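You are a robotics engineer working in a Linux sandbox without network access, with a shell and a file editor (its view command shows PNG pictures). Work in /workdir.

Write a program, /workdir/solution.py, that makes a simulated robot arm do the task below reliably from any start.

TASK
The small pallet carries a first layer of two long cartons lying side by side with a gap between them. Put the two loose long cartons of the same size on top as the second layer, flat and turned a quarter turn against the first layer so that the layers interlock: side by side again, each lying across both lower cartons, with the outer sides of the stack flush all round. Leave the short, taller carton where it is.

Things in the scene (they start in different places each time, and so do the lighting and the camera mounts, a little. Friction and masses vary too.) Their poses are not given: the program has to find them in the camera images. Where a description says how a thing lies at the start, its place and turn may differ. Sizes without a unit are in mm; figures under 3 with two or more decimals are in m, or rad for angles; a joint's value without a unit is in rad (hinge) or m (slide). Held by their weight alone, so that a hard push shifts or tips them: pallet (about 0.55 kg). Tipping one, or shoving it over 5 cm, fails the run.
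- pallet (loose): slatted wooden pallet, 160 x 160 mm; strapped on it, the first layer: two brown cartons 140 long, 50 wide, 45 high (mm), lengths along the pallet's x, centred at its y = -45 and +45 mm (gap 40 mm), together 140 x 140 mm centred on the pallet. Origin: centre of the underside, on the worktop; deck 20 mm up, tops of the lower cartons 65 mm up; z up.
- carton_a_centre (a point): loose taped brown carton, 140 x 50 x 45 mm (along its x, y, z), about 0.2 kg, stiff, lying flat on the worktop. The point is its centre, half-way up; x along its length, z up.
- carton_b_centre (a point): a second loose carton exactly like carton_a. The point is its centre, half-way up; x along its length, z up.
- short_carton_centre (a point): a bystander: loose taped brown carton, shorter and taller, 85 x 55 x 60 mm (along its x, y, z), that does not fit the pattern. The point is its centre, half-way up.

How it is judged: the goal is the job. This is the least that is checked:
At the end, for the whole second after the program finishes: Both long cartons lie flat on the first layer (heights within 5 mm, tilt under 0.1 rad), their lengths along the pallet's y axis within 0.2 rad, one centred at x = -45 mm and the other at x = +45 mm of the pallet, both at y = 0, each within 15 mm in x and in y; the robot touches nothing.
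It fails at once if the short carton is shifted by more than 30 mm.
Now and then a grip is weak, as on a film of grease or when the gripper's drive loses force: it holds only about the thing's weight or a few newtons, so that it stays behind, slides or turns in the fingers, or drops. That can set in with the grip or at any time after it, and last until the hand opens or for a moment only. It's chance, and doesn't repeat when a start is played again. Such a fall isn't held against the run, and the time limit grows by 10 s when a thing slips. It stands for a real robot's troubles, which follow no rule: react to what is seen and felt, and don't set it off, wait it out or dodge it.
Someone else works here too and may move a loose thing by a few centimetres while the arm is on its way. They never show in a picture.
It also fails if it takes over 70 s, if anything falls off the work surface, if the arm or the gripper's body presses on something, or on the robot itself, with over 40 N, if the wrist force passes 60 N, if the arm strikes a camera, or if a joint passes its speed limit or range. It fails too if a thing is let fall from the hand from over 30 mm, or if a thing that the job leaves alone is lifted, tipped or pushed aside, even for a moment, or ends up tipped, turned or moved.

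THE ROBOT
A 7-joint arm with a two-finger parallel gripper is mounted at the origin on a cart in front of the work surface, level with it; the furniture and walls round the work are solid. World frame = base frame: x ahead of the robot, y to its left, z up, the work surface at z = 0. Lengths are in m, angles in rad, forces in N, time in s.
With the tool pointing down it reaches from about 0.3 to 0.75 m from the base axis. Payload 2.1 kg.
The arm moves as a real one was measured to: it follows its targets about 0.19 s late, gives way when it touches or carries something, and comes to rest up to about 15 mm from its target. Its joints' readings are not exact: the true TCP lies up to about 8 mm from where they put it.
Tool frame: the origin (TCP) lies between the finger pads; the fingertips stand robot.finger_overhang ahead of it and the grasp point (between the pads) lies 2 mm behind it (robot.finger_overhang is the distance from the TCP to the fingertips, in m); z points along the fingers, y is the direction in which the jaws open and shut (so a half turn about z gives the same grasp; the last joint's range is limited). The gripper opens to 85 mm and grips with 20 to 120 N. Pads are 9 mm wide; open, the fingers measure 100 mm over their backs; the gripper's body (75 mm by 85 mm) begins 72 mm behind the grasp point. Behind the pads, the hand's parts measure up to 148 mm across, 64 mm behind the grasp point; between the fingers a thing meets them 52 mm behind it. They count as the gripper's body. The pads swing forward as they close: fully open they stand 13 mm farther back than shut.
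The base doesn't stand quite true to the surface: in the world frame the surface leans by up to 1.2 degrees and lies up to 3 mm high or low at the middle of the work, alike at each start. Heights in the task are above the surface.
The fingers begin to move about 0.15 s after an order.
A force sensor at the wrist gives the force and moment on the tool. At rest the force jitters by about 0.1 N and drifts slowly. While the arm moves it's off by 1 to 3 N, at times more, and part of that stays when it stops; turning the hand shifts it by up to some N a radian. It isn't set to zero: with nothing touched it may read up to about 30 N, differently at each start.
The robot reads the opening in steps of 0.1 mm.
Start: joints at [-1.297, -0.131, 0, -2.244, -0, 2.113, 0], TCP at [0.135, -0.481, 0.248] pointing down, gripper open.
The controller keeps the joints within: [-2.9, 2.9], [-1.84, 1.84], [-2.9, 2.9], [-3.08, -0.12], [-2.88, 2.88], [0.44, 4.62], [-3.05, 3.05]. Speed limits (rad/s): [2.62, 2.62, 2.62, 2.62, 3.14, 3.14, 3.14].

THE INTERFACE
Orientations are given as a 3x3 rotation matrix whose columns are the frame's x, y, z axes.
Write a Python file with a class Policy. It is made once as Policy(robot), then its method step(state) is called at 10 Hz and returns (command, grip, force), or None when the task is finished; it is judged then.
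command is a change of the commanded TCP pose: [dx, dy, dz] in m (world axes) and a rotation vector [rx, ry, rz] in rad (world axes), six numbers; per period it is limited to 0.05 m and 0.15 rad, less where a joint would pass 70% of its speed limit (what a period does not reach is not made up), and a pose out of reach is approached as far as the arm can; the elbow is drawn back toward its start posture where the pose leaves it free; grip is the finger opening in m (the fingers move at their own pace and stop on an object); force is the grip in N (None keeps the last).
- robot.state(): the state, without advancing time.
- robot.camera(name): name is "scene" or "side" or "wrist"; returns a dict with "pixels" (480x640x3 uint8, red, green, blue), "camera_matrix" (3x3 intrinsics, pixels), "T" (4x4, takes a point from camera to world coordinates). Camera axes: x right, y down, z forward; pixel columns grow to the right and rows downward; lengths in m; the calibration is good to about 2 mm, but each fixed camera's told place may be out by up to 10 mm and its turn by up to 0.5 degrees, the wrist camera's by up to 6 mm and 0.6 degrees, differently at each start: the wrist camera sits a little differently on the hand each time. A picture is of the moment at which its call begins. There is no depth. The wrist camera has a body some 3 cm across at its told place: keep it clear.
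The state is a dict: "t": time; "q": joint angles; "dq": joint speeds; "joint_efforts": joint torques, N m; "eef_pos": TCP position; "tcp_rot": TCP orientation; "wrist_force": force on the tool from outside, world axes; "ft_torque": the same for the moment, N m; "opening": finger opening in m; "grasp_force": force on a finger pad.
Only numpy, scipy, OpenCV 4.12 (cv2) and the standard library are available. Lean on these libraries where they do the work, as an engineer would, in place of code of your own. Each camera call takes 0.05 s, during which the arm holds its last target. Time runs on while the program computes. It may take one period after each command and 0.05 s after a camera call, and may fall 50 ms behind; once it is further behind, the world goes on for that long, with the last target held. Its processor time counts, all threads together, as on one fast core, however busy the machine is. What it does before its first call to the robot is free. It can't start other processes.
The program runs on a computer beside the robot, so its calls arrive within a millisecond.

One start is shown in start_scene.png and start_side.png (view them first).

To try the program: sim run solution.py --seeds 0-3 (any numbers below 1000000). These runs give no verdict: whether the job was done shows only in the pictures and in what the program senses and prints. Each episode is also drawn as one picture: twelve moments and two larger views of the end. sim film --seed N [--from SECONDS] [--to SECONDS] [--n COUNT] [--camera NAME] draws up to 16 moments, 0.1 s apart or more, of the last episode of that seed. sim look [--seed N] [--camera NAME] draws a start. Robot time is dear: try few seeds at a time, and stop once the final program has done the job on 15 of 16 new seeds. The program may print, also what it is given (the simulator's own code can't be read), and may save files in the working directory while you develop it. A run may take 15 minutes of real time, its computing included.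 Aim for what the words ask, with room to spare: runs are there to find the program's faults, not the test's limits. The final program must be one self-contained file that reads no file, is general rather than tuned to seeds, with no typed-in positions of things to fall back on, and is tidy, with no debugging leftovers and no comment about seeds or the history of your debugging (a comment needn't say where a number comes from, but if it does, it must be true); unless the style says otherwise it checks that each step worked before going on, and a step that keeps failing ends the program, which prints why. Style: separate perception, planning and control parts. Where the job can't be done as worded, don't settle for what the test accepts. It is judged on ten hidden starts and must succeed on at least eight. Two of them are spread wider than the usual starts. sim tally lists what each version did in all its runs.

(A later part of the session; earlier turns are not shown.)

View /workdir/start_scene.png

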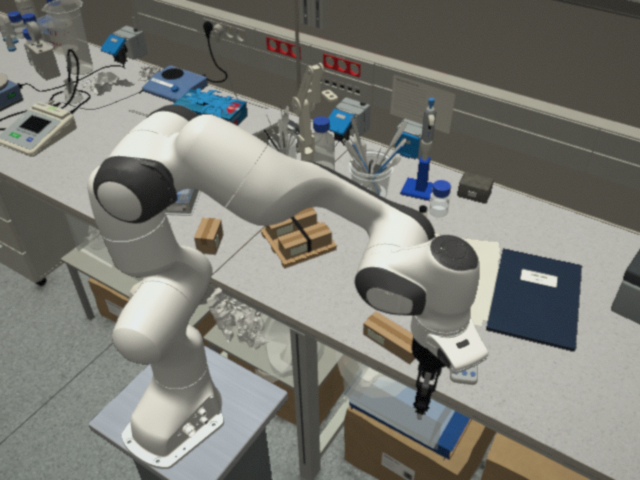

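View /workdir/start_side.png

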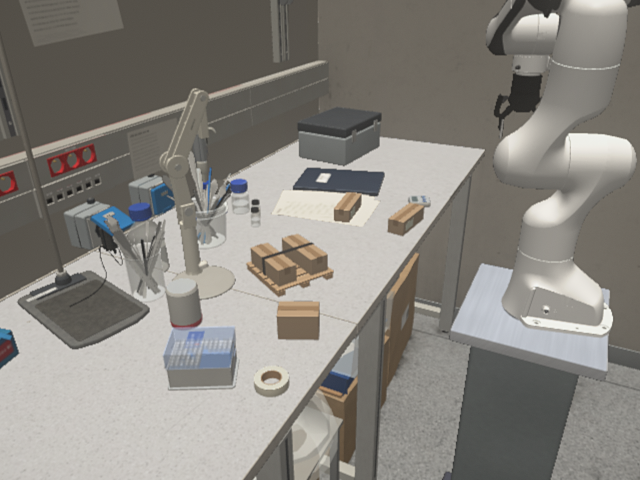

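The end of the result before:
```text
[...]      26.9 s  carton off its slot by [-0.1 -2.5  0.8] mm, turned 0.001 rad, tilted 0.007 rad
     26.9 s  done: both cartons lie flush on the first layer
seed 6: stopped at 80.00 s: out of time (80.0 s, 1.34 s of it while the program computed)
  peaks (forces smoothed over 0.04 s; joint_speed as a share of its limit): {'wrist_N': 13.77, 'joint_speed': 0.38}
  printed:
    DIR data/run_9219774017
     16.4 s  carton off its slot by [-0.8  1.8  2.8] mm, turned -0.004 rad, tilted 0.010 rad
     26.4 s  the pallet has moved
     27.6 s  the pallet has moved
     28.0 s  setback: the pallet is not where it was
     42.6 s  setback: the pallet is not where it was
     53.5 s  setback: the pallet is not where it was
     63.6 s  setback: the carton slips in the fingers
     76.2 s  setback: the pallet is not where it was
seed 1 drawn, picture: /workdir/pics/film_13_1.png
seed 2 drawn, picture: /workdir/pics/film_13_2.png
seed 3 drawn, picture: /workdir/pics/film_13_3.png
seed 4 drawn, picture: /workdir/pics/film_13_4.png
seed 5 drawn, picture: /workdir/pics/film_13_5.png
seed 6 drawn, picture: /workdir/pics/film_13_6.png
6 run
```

```bash
cd /workdir; cat > a.py <<'E'
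from fr import *
ims=[]
for d,ts in (('9219698473',(24.0,24.7,26.6)),('9219698509',(24.7,)),('9219698777',(11.6,19.7)),('9219774017',(25.8,28.0,42.6))):
  F=list(frames('data/run_'+d))
  for t in ts:
    # last frame before an abort
    i=int(np.argmin([abs(x[1]['t']-t) for x in F]))
    while 'down' in F[i+1][6]+'' and F[i+1][6]==F[i][6] or ('lower' in F[i+1][6] and F[i+1][6]==F[i][6]): i+=1
    f,st,c,told,mount,things,w=F[i];things=F[i+1][5]
    v=mkview(st,c,told,mount);im=base(v,c['pixels'],2);T=[Thing(SH[k],p) for k,p in things]
    sc=Scene();sc.pallet,sc.short,*sc.cartons=T;sc.up=F[5][5][0][1][:3,2]
    for x in T:
        r=sc.fit(v,x,x.pose);print(d,'%.2f'%st['t'],w[-10:],x.pose[:3,3]*1e3,r.pose[:3,3]*1e3,r.points,'%.2f'%r.support,r.pinned)
        draw(im,v,x.shape,r.pose,[y for y in T if y is not x],k=2)
    ims.append(cv2.resize(im[220:900,200:1100],None,fx=.72,fy=.72,interpolation=cv2.INTER_AREA))
cv2.imwrite('o.png',mont(ims,3))
E
python3 a.py | grep -v ' 0 0.00'
```

View /workdir/o.png

```text
9219698473 24.96 tack/place [628.2  15.3   1.2] [628.8  17.4   3.2] 74 0.72 True
9219698473 24.96 tack/place [496.  296.4  21.2] [489.5 298.9  23.6] 150 0.99 True
9219698473 24.96 tack/place [585.6  48.1 161.9] [586.   47.8 162.1] 95 0.96 True
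9219698473 24.96 tack/place [662.   -9.1  93.1] [662.   -9.1  93.1] 163 0.99 True
9219698473 24.96 tack/place [628.2  15.3   1.2] [628.8  17.4   3.2] 74 0.72 True
9219698473 24.96 tack/place [496.  296.4  21.2] [489.5 298.9  23.6] 150 0.99 True
9219698473 24.96 tack/place [585.6  48.1 161.9] [586.   47.8 162.1] 95 0.96 True
9219698473 24.96 tack/place [662.   -9.1  93.1] [662.   -9.1  93.1] 163 0.99 True
9219698473 26.76 lower_onto [632.5  22.7   3.3] [633.6  24.8   2.9] 70 0.73 True
9219698473 26.76 lower_onto [496.  296.4  21.2] [489.1 299.1  23.4] 150 1.00 True
9219698473 26.76 lower_onto [590.6  44.4 156.6] [590.4  44.5 157.4] 95 0.98 True
9219698473 26.76 lower_onto [661.9  -8.6  92.8] [661.8  -8.8  92.7] 151 0.99 True
9219698509 24.81 lower_onto [452.4  -2.7  -0. ] [450.1  -3.3  -1.4] 92 0.57 False
9219698509 24.81 lower_onto [405.4  -4.6  86.7] [405.5  -4.6  86.7] 130 0.98 True
9219698509 24.81 lower_onto [489.4   5.8 120.5] [489.6   5.6 119.9] 83 0.96 True
9219698777 11.62 tack/place [580.2 -44.5   4.8] [581.3 -41.5   2.2] 182 0.63 False
9219698777 11.62 tack/place [ 609.5 -226.1   31.1] [ 616.7 -236.9   24.3] 114 0.74 False
9219698777 11.62 tack/place [544.9 -18.1 116.9] [545.  -17.4 118.8] 80 0.96 True
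9219698777 19.58 reach_down [575.8 -38.8   3.6] [578.5 -26.2  -2.1] 108 0.60 True
9219698777 19.58 reach_down [ 595.9 -220.2   28.2] [ 596.  -220.1   27.9] 129 0.96 False
9219774017 25.98 lower_onto [512.1  72.8   1.5] [519.8  71.6   0.4] 41 0.59 True
9219774017 25.98 lower_onto [465.   80.8 161.2] [465.1  81.  161.3] 93 0.98 True
9219774017 25.98 lower_onto [553.6  64.1  91.1] [553.6  64.   91.1] 150 0.97 True
9219774017 28.02 tack/place [511.6  72.6   1.1] [523.1  71.6   5.1] 73 0.44 False
9219774017 28.02 tack/place [467.1  83.3 162.8] [466.9  83.3 162.8] 86 1.00 True
9219774017 28.02 tack/place [553.7  64.2  91.3] [553.8  64.1  91.3] 152 0.97 True
9219774017 42.61 tack/place [502.6  63.4  -8.3] [505.6  59.6  -7.2] 257 0.28 False
9219774017 42.61 tack/place [549.   60.4 118.5] [549.5  60.  117.6] 81 1.00 True
```

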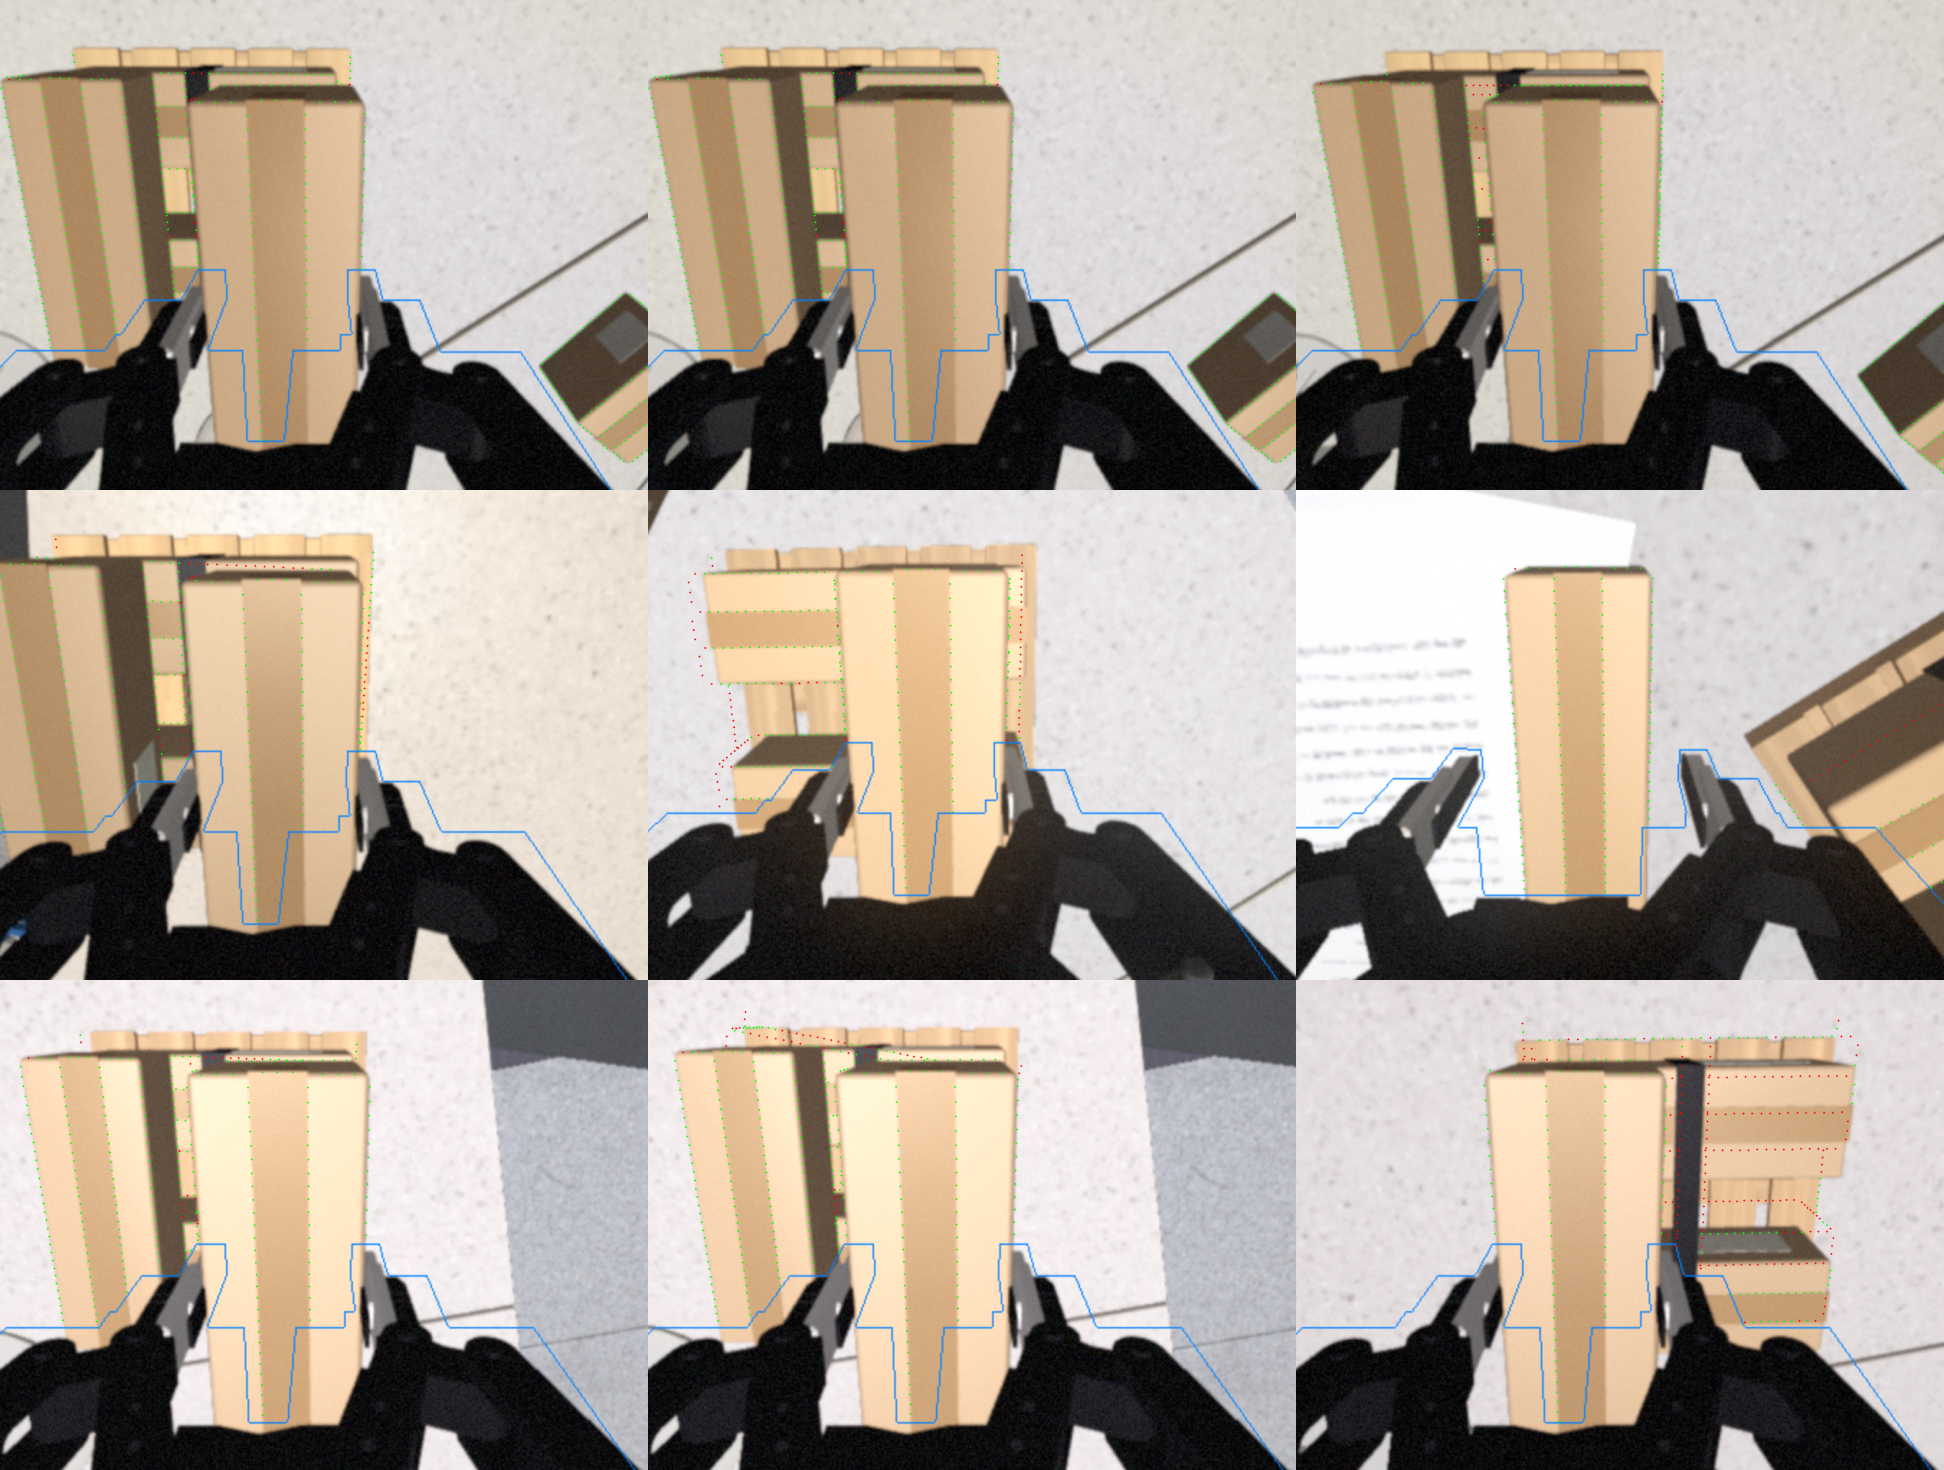

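```bash
cd /workdir; python3 plog.py data/run_9219774017 61.8 66.5 | cut -c1-62,105-200; python3 fr.py data/run_9219774017 62.6 63.1 63.3 63.45 63.6 68 >/dev/null;  python3 plog.py data/run_9219770809 11.5 14 | cut -c1-130;python3 plog.py data/run_9219698415 11.5 14 | cut -c1-130
```

View /workdir/o.png

```text
61.86 pick/set_fingers/wait      [ 433.2 -310.3   38.0] e [-0.0.2] o 73.9 g 0 
62.01 pick/set_fingers/wait      [ 433.3 -310.1   36.2] e [-0.0.3] o 73.9 g 0 
62.11 pick/set_fingers/wait      [ 433.4 -309.9   35.9] e [-0.0.1] o 68.1 g 0 
62.21 pick/set_fingers/wait      [ 433.7 -309.8   35.8] e [-0.0.0] o 53.1 g 0 
62.31 pick/set_fingers/wait      [ 434.4 -310.2   37.2] e [-1.1.2] o 47.6 g 62 
62.41 pick/move                  [ 434.1 -309.9   36.4] e [-1.5.3] o 47.6 g 63 (array([-0.6, -0.1,  9.7]), '-0.001')
62.56 pick/move                  [ 434.1 -310.0   36.5] e [-1.5.1] o 47.6 g 62 (array([-0.6, -0.1,  9.7]), '-0.001')
62.71 pick/move                  [ 434.1 -310.0   36.6] e [-1.1.4] o 47.6 g 62 (array([-0.6, -0.1,  9.7]), '-0.001')
62.86 pick/move                  [ 434.9 -310.2   37.8] e [-2.1.6] o 47.6 g 62 (array([-0.6, -0.1,  9.7]), '-0.001')
63.01 pick/move                  [ 435.9 -309.5   46.0] e [-3.2.2] o 47.6 g 62 (array([-0.6, -0.1,  9.7]), '-0.001')
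63.16 pick/move                  [ 437.0 -308.6   64.7] e [ -4 0.1 -2.0] o 47.6 g 62 (array([-0.6, -0.1,  9.7]), '-0.001')
63.31 pick/move                  [ 437.6 -308.9   89.9] e [ -4 0.3 -1.0] o 49.5 g 14 (array([-0.6, -0.1,  9.7]), '-0.001')
63.46 pick/move                  [ 436.8 -309.6  115.0] e [ -3-0.1 -2.1] o 47.3 g 64 (array([-0.6, -0.1,  9.7]), '-0.001')
63.61 recover/relax              [ 434.9 -309.8  136.2] e [ 0.0.0] o 47.3 g 64 (array([-0.6, -0.0, 13.7]), '0.002')
63.76 recover/wait               [ 433.3 -309.7  151.3] e [  1-0.1  0.5] o 47.3 g 64 (array([-0.6, -0.0, 13.7]), '0.002')
63.86 recover/wait               [ 433.2 -310.0  152.1] e [  1-0.2  0.5] o 47.3 g 64 (array([-0.6, -0.0, 13.7]), '0.002')
63.96 recover/wait               [ 431.2 -309.0  144.3] e [ 3.1.7] o 47.3 g 64 (array([-0.6, -0.0, 13.7]), '0.002')
64.06 recover/put_back           [ 429.7 -308.1  136.6] e [  3 0.1 -1.0] o 47.3 g 64 (array([-0.6, -0.0, 13.7]), '0.002')
64.16 recover/put_back           [ 429.5 -307.9  132.5] e [  3 0.6 -0.3] o 47.3 g 64 (array([-0.6, -0.0, 13.7]), '0.002')
64.26 recover/put_back           [ 431.1 -309.1  131.3] e [  1-0.0  0.4] o 47.3 g 64 (array([-0.6, -0.0, 13.7]), '0.002')
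64.36 recover/put_back           [ 432.0 -309.6  129.5] e [  0 0.5 -0.1] o 47.3 g 64 (array([-0.6, -0.0, 13.7]), '0.002')
64.46 recover/put_back           [ 431.2 -308.9  126.7] e [  1 0.3 -0.4] o 47.3 g 64 (array([-0.6, -0.0, 13.7]), '0.002')
64.56 recover/put_back           [ 430.1 -308.1  123.3] e [  2 1.3 -0.6] o 47.3 g 64 (array([-0.6, -0.0, 13.7]), '0.002')
64.66 recover/put_back           [ 429.3 -307.7  119.3] e [  3 0.6 -0.6] o 47.3 g 64 (array([-0.6, -0.0, 13.7]), '0.002')
64.76 recover/put_back           [ 428.9 -307.5  114.5] e [  4 0.4  0.0] o 47.3 g 64 (array([-0.6, -0.0, 13.7]), '0.002')
64.86 recover/put_back           [ 428.7 -307.5  109.5] e [  4 0.4 -0.1] o 47.3 g 64 (array([-0.6, -0.0, 13.7]), '0.002')
64.96 recover/put_back           [ 428.6 -307.6  104.3] e [  4 0.2 -0.8] o 47.3 g 64 (array([-0.6, -0.0, 13.7]), '0.002')
65.06 recover/put_back           [ 428.6 -307.7   99.1] e [  4-0.5 -0.4] o 47.3 g 64 (array([-0.6, -0.0, 13.7]), '0.002')
65.16 recover/put_back           [ 428.5 -307.9   94.1] e [  4 0.0  0.2] o 47.3 g 64 (array([-0.6, -0.0, 13.7]), '0.002')
65.26 recover/put_back           [ 428.5 -308.0   89.1] e [  4 0.5 -1.0] o 47.3 g 64 (array([-0.6, -0.0, 13.7]), '0.002')
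65.36 recover/put_back           [ 428.5 -308.1   84.2] e [  4-0.3  0.1] o 47.3 g 64 (array([-0.6, -0.0, 13.7]), '0.002')
65.46 recover/put_back           [ 428.4 -308.2   79.3] e [  4 0.4 -0.3] o 47.3 g 64 (array([-0.6, -0.0, 13.7]), '0.002')
65.56 recover/put_back           [ 428.4 -308.3   74.3] e [  4 0.0 -0.9] o 47.3 g 64 (array([-0.6, -0.0, 13.7]), '0.002')
65.66 recover/put_back           [ 428.3 -308.3   69.3] e [  4 0.6 -0.7] o 47.3 g 64 (array([-0.6, -0.0, 13.7]), '0.002')
65.76 recover/put_back           [ 428.3 -308.4   64.4] e [  4 0.0  0.3] o 47.3 g 64 (array([-0.6, -0.0, 13.7]), '0.002')
65.86 recover/put_back           [ 428.2 -308.5   59.4] e [  4 0.2 -0.4] o 47.3 g 64 (array([-0.6, -0.0, 13.7]), '0.002')
65.96 recover/put_back           [ 428.2 -308.6   54.5] e [  4 0.3 -0.6] o 47.3 g 64 (array([-0.6, -0.0, 13.7]), '0.002')
66.06 recover/put_back           [ 428.1 -308.6   49.5] e [  4 0.5 -0.6] o 47.3 g 64 (array([-0.6, -0.0, 13.7]), '0.002')
66.16 recover/put_back/wait      [ 428.0 -308.7   44.5] e [  4-0.0 -0.7] o 47.3 g 64 (array([-0.6, -0.0, 13.7]), '0.002')
66.26 recover/put_back/wait      [ 428.0 -308.6   39.9] e [  5   7.6  28.0] o 47.4 g 67 (array([-0.6, -0.0, 13.7]), '0.002')
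66.36 recover/set_fingers/wait   [ 428.5 -308.9   40.2] e [  4 1.5  4.3] o 47.3 g 64 (array([-0.6, -0.0, 13.7]), '0.002')
66.46 recover/set_fingers/wait   [ 428.5 -308.9   40.1] e [  4 1.7  5.2] o 47.3 g 64 (array([-0.6, -0.0, 13.7]), '0.002')
11.57 place/lower_onto           [618.3 -31.3 131.1] e [-1.1  8.5 -3.2 21.4  3.3 19.8] F [ 0.2  0.4 -0.2] o 47.6 g 62 (array([-0.9
11.84 place/lower_onto           [622.9 -25.7 133.0] e [ -5.3   2.7 -11.7  13.6   2.7   7.1] F [ 0.3  0.3  0.8] o 47.6 g 62 (array
11.99 place/lower_onto           [622.1 -23.4 130.2] e [ -4.6   0.6 -14.1   8.8  -3.3   0.1] F [ 0.5  0.8  0.5] o 47.6 g 62 (array
12.14 place/lower_onto           [620.0 -22.2 123.7] e [ -2.5  -0.5 -11.7   6.8 -15.5  -0.6] F [ 0.3  1.0  1.0] o 47.6 g 62 (array
12.29 place/lower_onto           [617.6 -22.4 116.9] e [ -0.2  -0.2  -7.8   5.5 -20.9  -0.9] F [ 0.0  0.8  0.1] o 47.6 g 62 (array
12.44 place/lower_onto           [616.7 -22.5 111.8] e [  0.6  -0.0  -5.5   3.2 -16.6  -0.8] F [-0.0  0.5  0.1] o 47.6 g 62 (array
12.59 place/lower_onto           [616.9 -22.7 108.6] e [  0.2   0.3  -2.4   2.1 -10.3  -0.1] F [-0.0  0.4  0.2] o 47.6 g 62 (array
12.74 place/lower_onto           [617.1 -22.6 106.2] e [-0.0  0.3 -2.7  1.6 -7.0  0.2] F [ 0.2  0.7  0.1] o 47.6 g 62 (array([-0.9
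12.89 place/lower_onto           [617.0 -22.2 104.8] e [ 0.1  0.0 -3.9  1.0 -6.5  0.1] F [-0.0  0.5  0.2] o 47.6 g 62 (array([-0.9
13.04 place/lower_onto           [617.0 -22.0 103.7] e [-0.0 -0.2 -5.4  0.4 -5.4 -0.1] F [-0.2  0.6  0.3] o 47.6 g 62 (array([-0.9
13.19 place/lower_onto           [617.0 -21.6 102.2] e [-0.0 -0.4 -6.5  0.4 -4.9 -0.8] F [-0.7  0.2  2.6] o 47.6 g 62 (array([-0.9
13.34 place/lower_onto           [617.1 -21.7 102.1] e [-0.1 -0.3 -9.0  0.3 -4.4 -0.8] F [-1.0  0.6  3.8] o 47.6 g 62 (array([-0.9
13.49 place/lower_onto/relax     [617.3 -21.6 101.9] e [ 0.0  0.0  0.0  0.0  0.0  0.0] F [-1.5  0.5  5.1] o 47.6 g 62 (array([-0.9
13.59 e/release/set_fingers/wait [617.6 -21.6 101.9] e [-0.3 -0.0  0.0 -0.2  1.4  0.0] F [-1.8  0.7  6.2] o 47.6 g 63 (array([-0.9
13.69 e/release/set_fingers/wait [617.6 -21.6 101.9] e [-0.3 -0.0  0.0 -0.4  1.5  0.1] F [-1.4  0.3  5.2] o 47.6 g 63 (array([-0.9
13.79 e/release/set_fingers/wait [617.5 -21.6 101.8] e [-0.3 -0.0  0.1 -0.7  1.3  0.1] F [ 0.1  0.2  2.2] o 53.6 g 0 (array([-0.9,
13.89 e/release/set_fingers/wait [617.6 -21.2 101.8] e [-0.3 -0.4  0.1 -1.3  1.4 -0.2] F [-0.1  0.4  2.7] o 68.4 g 0 (array([-0.9,
13.99 place/release/move         [617.6 -20.9 101.8] e [-0.4 -0.6  4.3 -1.8  1.4 -0.5] F [ 0.1  0.5  2.9] o 70.0 g 0 
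11.53 place/lower_onto           [ 677.0   52.6  131.0] e [-1.5  8.9 -3.8 18.5  4.3 -8.4] F [-0.1 -0.6 -0.0] o 47.7 g 62 (array([-
11.73 place/lower_onto           [ 681.6   58.4  132.6] e [ -6.0   3.0 -12.4  10.1   3.4   9.2] F [ 0.3  0.1  0.6] o 47.7 g 62 (ar
11.88 place/lower_onto           [ 680.9   61.4  129.8] e [ -5.2   0.1 -14.3   7.4  -0.7   6.5] F [-0.7  0.8  1.0] o 47.7 g 62 (ar
12.03 place/lower_onto           [ 678.7   62.6  123.2] e [ -3.1  -0.9 -11.4   6.1 -10.2   6.0] F [ 0.7  0.4  0.5] o 47.7 g 62 (ar
12.18 place/lower_onto           [ 676.1   62.1  116.4] e [ -0.5  -0.1  -7.5   4.9 -18.1   7.9] F [-0.2  0.6  0.3] o 47.7 g 62 (ar
12.33 place/lower_onto           [ 675.1   61.8  111.9] e [  0.3   0.4  -5.9   3.0 -15.9   8.9] F [ 0.2 -0.1  0.1] o 47.7 g 62 (ar
12.48 place/lower_onto           [ 675.4   62.2  109.0] e [ 0.0  0.2 -3.1  0.5 -9.6  9.2] F [-0.5  0.5  0.6] o 47.7 g 62 (array([-
12.63 place/lower_onto           [ 675.4   63.0  106.5] e [-0.1 -0.5 -3.1 -2.1 -5.6  8.4] F [-0.2  0.5  0.8] o 47.7 g 62 (array([-
12.78 place/lower_onto           [ 675.1   63.8  105.0] e [ 0.2 -1.2 -4.0 -3.4 -4.6  8.1] F [-0.4  0.4  0.5] o 47.7 g 62 (array([-
12.93 place/lower_onto           [ 675.1   64.2  104.0] e [ 0.2 -1.5 -5.6 -5.1 -3.7  8.3] F [ 0.1  0.6  0.6] o 47.7 g 62 (array([-
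13.08 place/lower_onto           [ 674.8   64.4  102.0] e [ 0.5 -1.7 -6.1 -6.4 -4.2  8.3] F [-1.0  1.2  2.0] o 47.7 g 62 (array([-
13.23 place/lower_onto           [ 674.7   64.5  101.7] e [ 0.6 -1.7 -8.3 -7.5 -4.7  8.6] F [-1.4  0.2  4.0] o 47.7 g 62 (array([-
13.38 place/lower_onto/relax     [ 674.7   64.5  101.6] e [ 0.0  0.0  0.0  0.0  0.0  0.0] F [-1.7  0.4  5.0] o 47.7 g 62 (array([-
13.48 e/release/set_fingers/wait [ 674.8   64.5  101.6] e [-0.0 -0.0  0.0 -0.9  0.1  0.3] F [-2.1 -0.2  6.2] o 47.7 g 62 (array([-
13.58 e/release/set_fingers/wait [ 674.8   64.5  101.6] e [-0.1 -0.0 -0.0 -2.3  0.0  0.7] F [-1.5 -0.1  5.0] o 47.7 g 62 (array([-
13.68 e/release/set_fingers/wait [ 674.8   64.6  101.6] e [-0.1 -0.1  0.0 -4.3  0.0  1.3] F [ 0.1  0.1  1.6] o 53.7 g 0 (array([-1
13.78 e/release/set_fingers/wait [ 674.7   65.3  101.5] e [-0.0 -0.8  0.1 -6.7 -0.4  1.1] F [-0.2  0.3  2.0] o 68.6 g 0 (array([-1
13.88 place/release/move         [ 674.6   66.0  101.4] e [ 0.0 -1.4  4.4 -8.3 -0.6  0.7] F [ 0.1  0.2  2.0] o 70.0 g 0 
13.98 place/release/move         [ 674.6   66.5  101.4] e [-0.2 -1.7 16.4 -9.6 -0.8  0.5] F [-0.1  0.7  2.2] o 70.0 g 0
```

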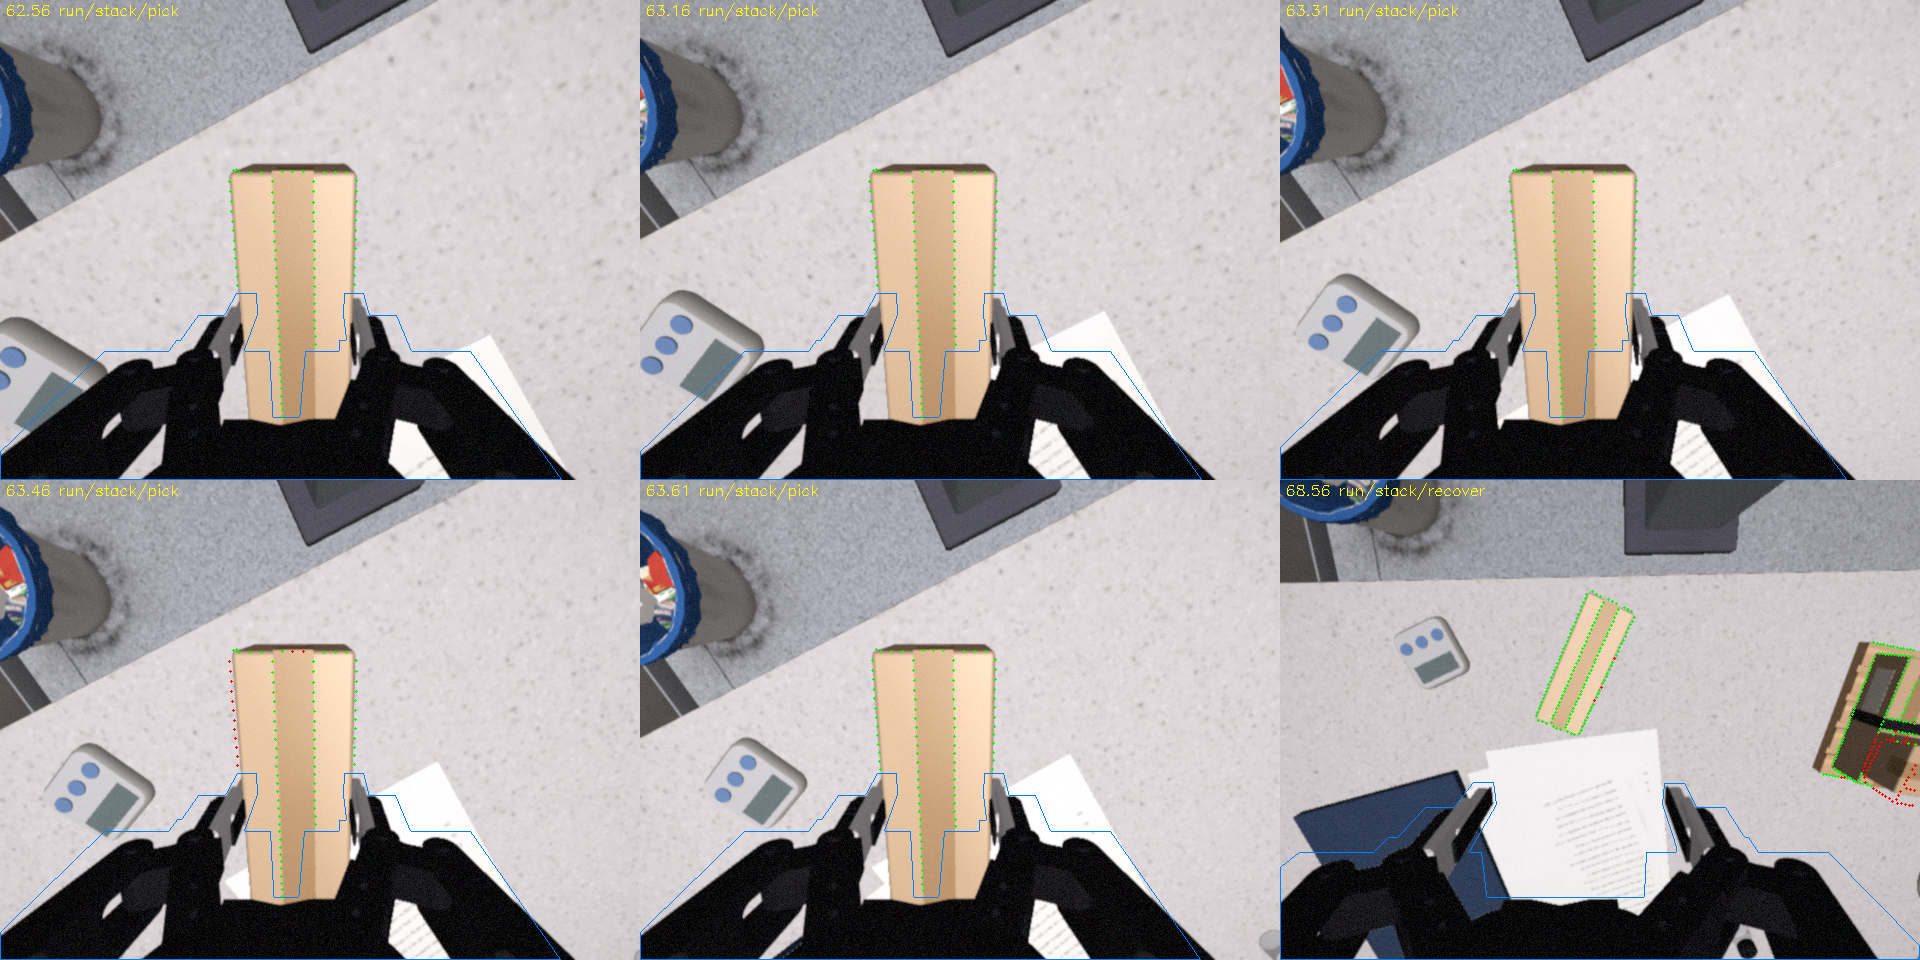

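```bash
cd /workdir; python3 - <<'E'
from ed import *
e=Ed('solution.py');rep,between=e.rep,e.between
between("@dataclass(eq=False)\nclass Thing","def carton_parts",'''    def distance(self, points):
        """From each point to the nearest solid; negative inside."""
        beyond = np.maximum(self.boxes[:, 0] - points[:, None], points[:, None] - self.boxes[:, 1])
        return (np.linalg.norm(beyond.clip(0), axis=2) + beyond.max(2).clip(None, 0)).min(1)


@dataclass(eq=False)
class Thing:
    shape: Shape
    pose: np.ndarray

    @property
    def corners(self):
        return transform(self.pose, self.shape.corners)

    def local(self, points):
        return (points - self.pose[:3, 3]) @ self.pose[:3, :3]

    def hides(self, eye, points):
        return self.shape.hides(self.local(eye), self.local(points))

    def distance(self, points):
        return self.shape.distance(self.local(points))


class Assembly(Shape):
    """Several things taken as one rigid shape."""

    def __init__(self, parts):
        self.parts = parts
        self.brown = np.empty((0, 3))
        self.corners = np.vstack([part.corners for part in parts])
        self.size = np.ptp(self.corners, axis=0)
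        self.points = np.vstack([transform(part.pose, part.shape.points) for part in parts])
        self.tangents = np.vstack([part.shape.tangents @ part.pose[:3, :3].T for part in parts])
        self.faces = np.vstack([part.shape.faces @ part.pose[:3, :3].T for part in parts])
        self.rim = np.concatenate([part.shape.rim for part in parts])
        self.on_top = np.concatenate([part.shape.on_top for part in parts])

    def hides(self, eye, points):
        return np.any([part.hides(eye, points) for part in self.parts], axis=0)

    def distance(self, points):
        return np.min([part.distance(points) for part in self.parts], axis=0)


''')
rep("(leave > 0)).any(1)\n\n\n","(leave > 0)).any(1)\n\n")
between("            inverse = np.linalg.inv(thing.pose)\n","        return shown","            shown &= ~thing.hides(self.eye, points)\n")
between("    found = np.abs(miss) < 1.4","    top = transform(placed, shape.brown)",'''    close = np.abs(miss) < rounding
    lengthwise = np.abs(shape.tangents[index, 0]) > 0.9
    pinned = all(close[group].sum() > max(4, 0.6 * group.sum()) for group in (lengthwise, ~lengthwise))
    support = np.mean(np.abs(miss) < 1.4)
''')
rep("Fit(placed, len(found), support, pinned)","Fit(placed, len(miss), support, pinned)")
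between("SPINS = ","\n\ndef refine",'''ON_A_LAYER = LEVEL * (1, 1, 0.03, 1, 1, 1)
ANY_YAW = np.radians(np.arange(0, 180, 6))
SIMILAR_YAW = np.radians(np.arange(-42, 43, 6))
''')
rep("def detect(view, shape, stances, others, fit_from, exclude=(), near=None):","def detect(view, shape, stances, yaws, others, fit_from, exclude=(), near=None):")
between("    `stances` are the (height",'    """\n','''    Each of the `stances` (height of the origin, rotation) is tried turned by each of the `yaws`,
    and `fit_from` refines the likeliest. The things in `exclude` are skipped;
    `near` = (x, y, radius) narrows the search.
''')
rep("            for spin in SPINS:\n","            for spin in turn(\"z\", yaws[:, None]):\n")
rep("if thing.corners[:, 2].max() > top + 0.02]","if thing.pose[2, 3] > top]")
between("class Scene:","def measure_held",'''class Scene:
    """Where the pallet and the cartons were last seen.

    A carton that lies in its slot becomes part of the pallet's shape, most of which it hides.
    """

    def __init__(self):
        self.pallet = self.short = None
        self.loose = []     # long cartons that are not in a slot
        self.stacked = []   # those that are, in the pallet's frame
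        self.up = UP        # the bench's normal as the camera sees it

    def others(self, *but):
        return [thing for thing in (self.pallet, self.short, *self.loose) if thing and thing not in but]

    @property
    def complete(self):
        return self.pallet is not None and len(self.loose) + len(self.stacked) == 2

    def attach(self, carton):
        self.loose.remove(carton)
        self.stacked.append(Thing(LONG, np.linalg.inv(self.pallet.pose) @ carton.pose))
        self.pallet.shape = Assembly([Thing(PALLET, np.eye(4)), *self.stacked])

    def detach_all(self):
        self.loose += [Thing(LONG, self.pallet.pose @ carton.pose) for carton in self.stacked]
        self.stacked, self.pallet.shape = [], PALLET

    def discover(self, view):
        """Update the known things and add those of the missing ones that lie upright on the bench."""
        for thing in self.others():
            self.find(view, thing)
        if not self.pallet:
            self.pallet = self.new_thing(view, PALLET, [resting(PALLET)], self.others())
            if not self.pallet:
                return
            self.up = self.pallet.pose[:3, 2]
        while not self.complete and (carton := self.new_thing(view, LONG, [resting(LONG)], self.others())):
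            self.loose.append(carton)
        self.short = self.short or self.new_thing(view, SHORT, [resting(SHORT)], self.others())

    def discover_fallen(self, view, near=None):
        """Look for a missing long carton flat, on its side or leaning, on the bench or the stack."""
        leans = [(0, pitch) for pitch in (0.25, -0.25, 0.5, -0.5)] + [(roll, 0) for roll in (0.45, -0.45)]
        skip = self.others(self.pallet)
        for tilts, level in (([(0, 0)], 0.0), ([(0, 0)], LAYER_TOP), (leans, 0.0), (leans, LAYER_TOP - 0.01)):
            for shape in (LONG, ON_ITS_SIDE):
                stances = [resting(shape, tilt, level) for tilt in tilts]
                if carton := self.new_thing(view, shape, stances, skip, near):
                    self.loose.append(carton)
                    return

    def new_thing(self, view, shape, stances, exclude, near=None):
        """A thing of this shape that is well in view, or None."""
        others = self.others()
        fit_from = partial(polish, view, shape, others=others, spread=FREE)
        for fit in detect(view, shape, stances, ANY_YAW, others, fit_from, exclude, near):
            if view.shows(transform(fit.pose, shape.points[shape.rim])).mean() > 0.85:
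                return Thing(shape, fit.pose)
        return None

    def lies_flat(self, placed):
        return placed[:3, 2] @ self.up > np.cos(FLAT)

    def settled(self, placed):
        """The pose, with the bench's better known lean if it is that of a thing lying flat."""
        if not self.lies_flat(placed):
            return placed
        return displaced(placed, np.r_[0, 0, 0, np.cross(placed[:3, 2], self.up)])

    def fit(self, view, thing, guess):
        spread = LEVEL if self.lies_flat(guess) else FREE
        return polish(view, thing.shape, self.settled(guess), self.others(thing), spread)

    def track(self, view, thing):
        """Follow a thing from the last view; False if it seems to have left its place."""
        fit = self.fit(view, thing, thing.pose)
        if fit.good:
            thing.pose = fit.pose
        return fit.good or (fit.pinned and gap_xy(fit.pose, thing.pose) < 0.004)

    def find(self, view, thing):
        """Update a thing's pose if it is seen where it was or some centimetres from there."""
        fits = [self.fit(view, thing, thing.pose)]
        if not (fits[0].pinned and fits[0].support > 0.92) and view.shows(thing.corners).any():
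            x, y, z = thing.pose[:3, 3]
            fits += detect(view, thing.shape, [(z, thing.pose[:3, :3])], SIMILAR_YAW, self.others(thing),
                           partial(self.fit, view, thing), near=(x, y, 0.07))
        best = max(fits, key=lambda fit: (fit.convincing, fit.rank))
        if best.convincing:
            thing.pose = best.pose
        return best.convincing

    def find_all(self, view, things):
        """Whether all are found; as they hide one another, the higher ones are looked for first."""
        things = sorted(things, key=lambda thing: -thing.pose[2, 3])
        missed = [thing for thing in things if not self.find(view, thing)]
        return all(self.find(view, thing) for thing in missed)

    def on_pallet(self):
        return [carton for carton in self.loose if gap_xy(carton.pose, self.pallet.pose) < 0.13]

    def seat(self, view, carton):
        """Refit a carton that lies on the first layer, whose height is better known than seen."""
        above = self.pallet.local(carton.pose[:3, 3])[2] - LAYER_TOP - LONG_SIZE[2] / 2
        if abs(above) < 0.008 and self.lies_flat(carton.pose):
            guess = self.settled(raised(carton.pose, -above))
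            fit = refine(view, carton.shape, guess, self.others(carton), ON_A_LAYER)
            if fit.convincing:
                carton.pose = fit.pose


''')
between("def is_stacked(","def plan_grasp",'''def is_flush(carton, pallet, tolerance):
    _, offset, skew, tilt = slot_error(carton, pallet)
    return (carton.shape is LONG and np.abs(offset[:2]).max() < tolerance
            and abs(skew) < tolerance / (LONG_SIZE[0] / 2) and abs(offset[2]) < 0.008 and tilt < 0.08)


def next_carton(scene, hand):
    """The carton to move next: one that is in the way on the pallet, else the nearer."""
    if scene.on_pallet():
        return max(scene.on_pallet(), key=lambda carton: carton.pose[2, 3])
    return min(scene.loose, key=lambda carton: gap_xy(carton.pose, hand))


def choose_slot(scene, carton):
    """The index of the slot that the other carton leaves free, else of the nearer one."""
    if scene.stacked:
        return int(scene.stacked[0].pose[0, 3] < 0)

    def cost(index):
        slot = slots(scene.pallet)[index]
        room = min(other.distance(slot[None, :3, 3])[0] for other in scene.loose if other is not carton)
        return gap_xy(slot, carton.pose) - 10 * min(room, 0.06)

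    return min((0, 1), key=cost)


''')
rep("def at_height(",'''def beside_slot(hand, scene, index):
    """The hand pose moved outward from a slot, so that the held carton does not hide the stack."""
    outward = (-1, 1)[index] * scene.pallet.pose[:3, 0]
    return raised(displaced(hand, np.r_[0.06 * outward, 0, 0, 0]), 0.02)


def at_height(''')
between("class Job:","class Policy",'''class Job:
    """Survey, then pick, place and inspect until both cartons are stacked."""

    def __init__(self, robot):
        self.camera = WristCamera(robot)
        self.arm = Arm(robot.state())
        self.scene = Scene()
        self.carton = None      # the one being handled
        self.in_hand = None     # its pose in the tool frame
        self.origin = None      # its pose when it was gripped

    def say(self, text):
        print(f"{self.arm.state['t']:5.1f} s  {text}")

    def run(self):
        try:
            yield from self.stack()
        except GiveUp as reason:
            self.say(f"giving up: {reason}")

    def stack(self):
        trouble = None
        for _ in range(MAX_SETBACKS):
            try:
                if trouble:
                    yield from self.recover()
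                yield from self.survey()
                self.accept_flush()
                while self.scene.loose:
                    yield from self.pick(next_carton(self.scene, self.arm.goal))
                    yield from self.place(choose_slot(self.scene, self.carton))
                    yield from self.inspect()
                    self.accept_flush()
                self.say("done: both cartons lie flush on the first layer")
                return
            except Setback as setback:
                trouble = str(setback)
                self.say(f"setback: {trouble}")
        with suppress(Setback):
            yield from self.empty_hand()
        raise GiveUp(f"too many setbacks, the last: {trouble}")

    def survey(self):
        """Overlook the bench until the pallet and both long cartons are known."""
        scene = self.scene
        if scene.complete:
            return
        for count, viewpoint in enumerate(survey_poses()):
            yield from self.arm.move(viewpoint)
            yield from self.arm.wait(0.3)
            if not self.camera.calibrated:
                self.camera.calibrate()
            view = self.camera.view()
            scene.discover(view)
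            if scene.pallet and not scene.complete and (count > 1 or self.carton):
                scene.discover_fallen(view)
            if scene.complete and (scene.short or count > 0):
                return
        raise GiveUp("the pallet and two long cartons are not all to be seen")

    # Picking

    def pick(self, carton):
        arm, scene = self.arm, self.scene
        self.carton = carton
        for _ in range(3):
            grasp, arm.grip = plan_grasp(carton, scene, arm.goal)
            hand = scene.settled(carton.pose) @ grasp
            if tilt_of(hand @ pose(rotation=DOWN)) > MAX_LEAN:
                raise GiveUp("a carton has tumbled and cannot be gripped upright")
            yield from arm.move(backed(hand, HOVER))
            yield from arm.wait(0.4)
            view = self.camera.view()
            if not scene.find(view, carton):
                raise Setback("the carton is not where it was")
            for neighbour in scene.others(carton):
                if neighbour.distance(carton.corners).min() < 0.07:
                    scene.find(view, neighbour)
            grasp, arm.grip = plan_grasp(carton, scene, arm.goal)
            if (yield from self.reach_down(carton, grasp)):
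                break
            self.say("the carton has moved")
        else:
            raise Setback("the carton could not be reached")
        yield from self.grip(carton)
        yield from self.lift()

    def reach_down(self, carton, grasp):
        """Lower the open hand round the carton while watching it; False if it leaves its place."""
        arm, scene = self.arm, self.scene
        goal, height, waited = scene.settled(carton.pose) @ grasp, HOVER, 0
        yield from arm.move_if_far(backed(goal, height))
        arm.zero_force()
        for _ in range(40):
            if not scene.track(self.camera.view(), carton):
                yield from arm.move(backed(goal, HOVER))
                return False
            goal = displaced(goal, 0.6 * difference(scene.settled(carton.pose) @ grasp, goal))
            local = np.linalg.inv(goal) @ arm.tcp
            aside = np.linalg.norm(local[:2, 3]) + 0.03 * abs(yaw_of(local))
            if height == 0 and aside < 0.002 + 0.0003 * waited and abs(local[2, 3]) < 0.004:
                return True
            waited += height == 0
            if aside < (arm.grip - carton.shape.size[1]) / 3 + 0.3 * max(0, height - 0.035):
                height = max(0, height - np.clip(0.25 * height, 0.006, 0.016))
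            yield from arm.step(backed(goal, height))
            if np.linalg.norm(arm.load) > 2 * TOUCH_FORCE:
                raise Setback("a finger touched something on the way down")
        raise Setback("the hand did not settle at the carton")

    def grip(self, carton):
        arm = self.arm
        self.origin = facing_like(self.scene.settled(carton.pose), arm.tcp)
        self.in_hand = np.linalg.inv(arm.tcp) @ self.origin
        arm.force = GRIP_FORCE
        yield from arm.set_fingers(0.0)
        if not arm.gripping:
            raise Setback("the fingers did not close on the carton")
        self.check_hold(self.camera.view(), measure_held)

    def lift(self):
        """Raise the carton to its carrying height; a setback if the grip stays weak."""
        arm, weak = self.arm, deque(maxlen=2)

        def watch():
            slid = self.check_hold(self.camera.view(), measure_held)
            weak.append(slid > 0.0015 or arm.state["grasp_force"] < GRIP_FORCE / 3)
            if sum(weak) == 2 and arm.tcp[2, 3] - self.origin[2, 3] < 0.06:
                raise Setback("the grip is weak")

        level = pose(arm.goal[:3, 3], turn("z", yaw_of(arm.goal)) @ DOWN)
        height = carry_height(self.scene, self.carton, self.in_hand)
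        yield from arm.move(at_height(level, height), 0.3, 1.0, watch)

    def check_hold(self, view, measure=follow_held):
        """Update the carton's pose in the hand and return how far it has slid; a setback if too far."""
        self.check_fingers()
        in_hand = measure(view, self.carton.shape, self.in_hand)
        if in_hand is None:
            raise Setback("the carton is not seen between the fingers")
        slid = np.linalg.norm(in_hand[:3, 3] - self.in_hand[:3, 3])
        self.in_hand, self.carton.pose = in_hand, view.tcp @ in_hand
        if abs(pitch_in_hand(in_hand)) > MAX_PITCH:
            raise Setback("the carton has turned in the fingers")
        return slid

    def check_fingers(self):
        if not self.arm.gripping:
            raise Setback("the carton has left the fingers")

    # Placing

    def place(self, index):
        arm, scene = self.arm, self.scene
        for _ in range(3):
            yield from self.carry(lambda: hand_for(slots(scene.pallet)[index], self.in_hand, arm.goal))
            if not (yield from self.look_at_stack()):
                yield from arm.move(beside_slot(arm.goal, scene, index), *CARRY_PACE, self.check_fingers)
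                if not (yield from self.look_at_stack()):
                    raise Setback("the stack is not as it was")
            if (yield from self.lower_onto(index)):
                break
            self.say("the pallet has moved")
        else:
            raise Setback("the carton could not be set on the pallet")
        yield from self.release()

    def carry(self, destination):
        """Take the carton to above destination(), going higher whenever it slips down in the fingers."""
        arm, periods = self.arm, count()

        def needed_height():
            return carry_height(self.scene, self.carton, self.in_hand)

        def too_low():
            self.check_fingers()
            if next(periods) % 3 == 2:
                self.check_hold(self.camera.view())
            return needed_height() > arm.goal[2, 3] + CLEARANCE / 3

        while True:
            if needed_height() > arm.goal[2, 3] + 0.005:
                yield from arm.move(at_height(arm.goal, needed_height()), *CARRY_PACE, self.check_fingers)
            if (yield from arm.move(at_height(destination(), needed_height()), *CARRY_PACE, too_low)):
                return
            self.say("the carton has slipped in the fingers")

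    def look_at_stack(self):
        yield from self.arm.wait(0.3)
        view = self.camera.view()
        self.check_hold(view)
        return self.scene.find(view, self.scene.pallet)

    def lower_onto(self, index):
        """Lower the carton onto a slot, steered by views that show both; False if the pallet moves."""
        arm, scene = self.arm, self.scene

        def aim():
            return facing_like(slots(scene.pallet)[index], self.carton.pose) @ np.linalg.inv(self.in_hand)

        goal, waited = aim(), 0
        height = arm.goal[2, 3] - goal[2, 3]
        yield from arm.move_if_far(raised(goal, height))
        arm.zero_force()
        for _ in range(60):
            view = self.camera.view()
            self.check_hold(view)
            if not scene.track(view, scene.pallet):
                return False
            goal = displaced(goal, 0.5 * difference(aim(), goal))
            error = difference(goal, arm.tcp)
            aside = np.linalg.norm(error[:2]) + 0.07 * abs(error[5])
            if height > PAUSE_HEIGHT:
                if aside < 0.012:
                    height = max(PAUSE_HEIGHT, height - np.clip(0.25 * height, 0.003, 0.014))
            elif height < PAUSE_HEIGHT or aside < 0.0012 + 0.0002 * waited:
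                height -= 0.0025
            else:
                waited += 1
            yield from arm.step(raised(goal, height), trim=height > 0)
            if arm.load[2] > TOUCH_FORCE or height < -0.012:
                if arm.tcp[2, 3] - goal[2, 3] > 0.012:
                    raise Setback("the carton met something above its slot")
                yield from arm.relax()
                return True
        raise Setback("the hand did not settle over the slot")

    def release(self):
        """Open the fingers and draw the hand back to where it overlooks the carton."""
        yield from self.arm.set_fingers(0.070)
        yield from self.arm.move(backed(self.arm.goal, HOVER), 0.3, 1.0)
        self.arm.grip = FULL_OPENING

    def inspect(self):
        """Measure the carton that was just set down against the pallet."""
        yield from self.arm.wait(0.4)
        view = self.camera.view()
        if not self.scene.find_all(view, [self.scene.pallet, *self.scene.on_pallet()]):
            raise Setback("the stack is not as expected")
        self.scene.seat(view, self.carton)

    def accept_flush(self):
        """Count the cartons that lie flush as stacked; the others will be gripped again."""
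        scene = self.scene
        time_to_spare = TIME_LIMIT - self.arm.state["t"] > TIME_PER_CARTON * len(scene.loose)
        for carton in scene.on_pallet():
            _, (x, y, _), skew, _ = slot_error(carton, scene.pallet)
            self.say(f"carton off its slot by {x * 1000:.1f}, {y * 1000:.1f} mm and {skew:.3f} rad")
            if is_flush(carton, scene.pallet, FLUSH if time_to_spare else ROUGHLY_FLUSH):
                scene.attach(carton)

    # Recovering

    def recover(self):
        """Get the hand empty and clear, and look anew for everything that may have moved."""
        arm, scene = self.arm, self.scene
        yield from self.empty_hand()
        place = arm.tcp[:3, 3]
        yield from arm.move(overlooking(place))
        yield from arm.wait(0.4)
        view = self.camera.view()
        if self.carton in scene.loose:
            scene.loose.remove(self.carton)
        if scene.pallet:
            scene.find_all(view, scene.others())
            if not scene.complete:
                scene.discover_fallen(view, near=(*place[:2], 0.15))
            yield from self.check_stack()

    def check_stack(self):
        """Make sure of the pallet and what lies on it, taking them apart if they have moved singly."""
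        scene = self.scene
        if not scene.stacked and not scene.on_pallet():
            return
        yield from self.arm.move(overlooking(scene.pallet.pose[:3, 3]))
        yield from self.arm.wait(0.4)
        view = self.camera.view()
        scene.detach_all()
        scene.find_all(view, [scene.pallet, *scene.on_pallet()])
        for carton in scene.on_pallet():
            if scene.find(view, carton):
                scene.seat(view, carton)
            else:
                scene.loose.remove(carton)
        if not scene.complete:
            scene.discover_fallen(view, near=(*scene.pallet.pose[:2, 3], 0.17))

    def empty_hand(self):
        arm = self.arm
        yield from arm.relax()
        yield from arm.wait(0.3, trim=False)
        if arm.gripping:
            yield from self.put_back()
        if arm.grip == 0:
            yield from arm.set_fingers(0.070)
        yield from arm.move(backed(arm.goal, max(0, 0.16 - arm.goal[2, 3])))
        arm.grip = FULL_OPENING

    def put_back(self):
        """Set the held carton down where it came from, whatever its pose in the fingers."""
        arm = self.arm
        hand = self.origin @ np.linalg.inv(pose(self.in_hand[:3, 3], DOWN))
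        if gap_xy(arm.goal, hand) > 0.02:
            height = max(arm.goal[2, 3], carry_height(self.scene, self.carton, self.in_hand))
            yield from arm.move(at_height(arm.goal, height), *CARRY_PACE, self.check_fingers)
            yield from arm.move(at_height(hand, height), *CARRY_PACE, self.check_fingers)
            yield from arm.wait(0.2)
        arm.zero_force()
        arm.force = LIGHT_GRIP     # lets a carton that has turned come level as it lands
        height = arm.goal[2, 3] - hand[2, 3]
        while height > -0.008 and arm.load[2] < 2 * TOUCH_FORCE and arm.gripping:
            height -= np.clip(0.2 * height, 0.003, 0.008)
            yield from arm.step(raised(hand, height), trim=False)
        yield from arm.relax()


''')
between("    def move(self","    def wait(",'''    def move(self, goal, speed=0.45, acceleration=1.2, watch=None):
        """Go straight to `goal`; False if `watch`, called each period, asked to stop on the way."""
        self.zero_force()
        for waypoint in smooth_path(self.goal, goal, speed, acceleration):
            yield from self.step(waypoint)
            if np.linalg.norm(self.load) > BUMP_FORCE:
                raise Setback("the hand bumped into something")
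            if watch and watch():
                return False
        return True

    def move_if_far(self, goal):
        change = difference(goal, self.goal)
        if np.linalg.norm(change[:3]) > 0.013 or np.linalg.norm(change[3:]) > 0.1:
            yield from self.move(goal, *CARRY_PACE)
            yield from self.wait(0.2)

''')
rep("GRIP_FORCE = 60.0\n","CARRY_PACE = (0.4, 0.9)     # speed and acceleration\nGRIP_FORCE = 60.0\nLIGHT_GRIP = 20.0\n")
rep("FLUSH = 0.004 ","TIME_PER_CARTON = 17.0\nFLUSH = 0.005 ")
rep("TOUCH_FORCE = 4.0\n","TOUCH_FORCE = 4.0\nPAUSE_HEIGHT = 0.005    # above the slot, where the carton waits to be lined up\nMAX_PITCH = 0.35        # of a carton in the fingers, which the hand still makes up for\n")
rep("from dataclasses","from contextlib import suppress\nfrom dataclasses")
rep("import pairwise, product","import count, pairwise, product")
rep("for count, viewpoint in enumerate","for earlier, viewpoint in enumerate");rep("(count > 1 or","(earlier > 1 or");rep("or count > 0)","or earlier > 0)")
rep("count, labels = cv2.conn","patches, labels = cv2.conn");rep("range(1, count)","range(1, patches)")
e.save()
e=Ed('hooks.py');e.rep("('P' if t.shape is PALLET else 'L' if t.shape is LONG else 'S',t.pose) for t in j.scene.others()]","('L' if t.shape is LONG else 'S' if t.shape is SHORT else 'O' if t.shape is ON_ITS_SIDE else 'P',t.pose) for t in j.scene.others()]+[('L',j.scene.pallet.pose@t.pose) for t in j.scene.stacked]");e.save()
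E
sed -i "s/'S':SHORT}/'S':SHORT,'O':ON_ITS_SIDE}/" fr.py
cat > replay.py <<'E'
from fr import *
for d in sys.argv[2:]:
  print(d)
  F=list(frames(d));sc=Scene();ih=None;acc={}
  for i,(f,st,c,told,mount,things,w) in enumerate(F):
    if 'calibr' in w or i<2: continue
    if F[i+1][6].endswith('survey') and F[i+1][1]['t']-st['t']<.5 and w.endswith('survey') if i+1<len(F) else 0: continue
    if 'recover' in w: break
    v=mkview(st,c,told,mount);t=time.process_time();out='';ok=True
    if w.endswith('survey'): sc.discover(v);out=len(sc.others()),sc.up*1e3
    elif st['opening']<.055:
        if ih is None: ih=np.linalg.inv(v.tcp)@facing_like(C.pose,v.tcp)
        ih=(measure_held if 'pick' in w else follow_held)(v,LONG,ih);C.pose=v.tcp@ih;out=ih[:3,3]*1e3,'%.3f %.2f'%(pitch_in_hand(ih),refine(v,LONG,C.pose,spread=FIXED).support)
        if 'place' in w and 'carry' not in w: ok=(sc.track if 'lower' in w else sc.find)(v,sc.pallet);r=sc.fit(v,sc.pallet,sc.pallet.pose);acc.setdefault('pal%d'%len(sc.stacked),[]).append(r.support);out=*out,ok,r.points,'%.2f'%r.support,sc.pallet.pose[:3,3]*1e3,slot_error(C,sc.pallet)[1]*1e3
    elif 'inspect' in w:
        ih=None;ok=sc.find_all(v,[sc.pallet,C]);a=slot_error(C,sc.pallet)[1]*1e3;sc.seat(v,C);out=ok,a,slot_error(C,sc.pallet)[1]*1e3,['%.2f'%sc.fit(v,x,x.pose).support for x in (C,sc.pallet)];sc.attach(C)
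    else:
        ih=None;C=min(sc.loose,key=lambda x:gap_xy(x.pose,v.tcp));ok=(sc.track if 'down' in w else sc.find)(v,C);r=sc.fit(v,C,C.pose);acc.setdefault('pick',[]).append(r.support);out=ok,'%.2f'%r.support,C.pose[:3,3]*1e3
    if sys.argv[1]=='v' or not ok or 'inspect' in w or 'survey' in w: print('  %.2f %-12s %.3f'%(st['t'],w[-12:],time.process_time()-t),*out)
  print('  ',{k:'%.2f %.2f'%(min(a),np.median(a)) for k,a in acc.items()})
E
python3 replay.py q data/run_92195* data/run_92196* data/run_92197*
```

```text
data/run_9219542234
  4.03 stack/survey 0.459 4 [-26.1  34.6 999.1]
  15.41 tack/inspect 0.049 True [-1.2  0.2  2.4] [-1.4 -0.5  0.1] ['0.97', '0.92']
  25.76 tack/inspect 0.045 True [-1.1  0.4  1.8] [-1.3 -0.1  0.1] ['0.97', '0.95']
   {'pick': '1.00 1.00', 'pal0': '0.93 0.96', 'pal1': '0.87 0.91'}
data/run_9219698415
  4.46 stack/survey 0.299 3 [-34.8  32.1 998.9]
  14.98 tack/inspect 0.040 True [1.4 1.6 1.3] [1.4 1.4 0. ] ['0.97', '0.97']
  26.33 tack/inspect 0.042 True [-0.5 -0.3  2.1] [-0.7 -0.8  0.1] ['1.00', '0.95']
   {'pick': '0.95 1.00', 'pal0': '0.87 0.95', 'pal1': '0.92 0.94'}
data/run_9219698473
  3.96 stack/survey 0.399 3 [-26.2  25.5 999.3]
  17.21 tack/inspect 0.038 True [-0.9  1.2  2.1] [-1.2  0.6  0.1] ['0.98', '0.95']
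Traceback (most recent call last):
  File "/workdir/replay.py", line 18, in <module>
    ih=None;C=min(sc.loose,key=lambda x:gap_xy(x.pose,v.tcp));ok=(sc.track if 'down' in w else sc.find)(v,C);r=sc.fit(v,C,C.pose);acc.setdefault('pick',[]).append(r.support);out=ok,'%.2f'%r.support,C.pose[:3,3]*1e3
              ~~~^^^^^^^^^^^^^^^^^^^^^^^^^^^^^^^^^^^^^^^^^^^^
ValueError: min() iterable argument is empty
```

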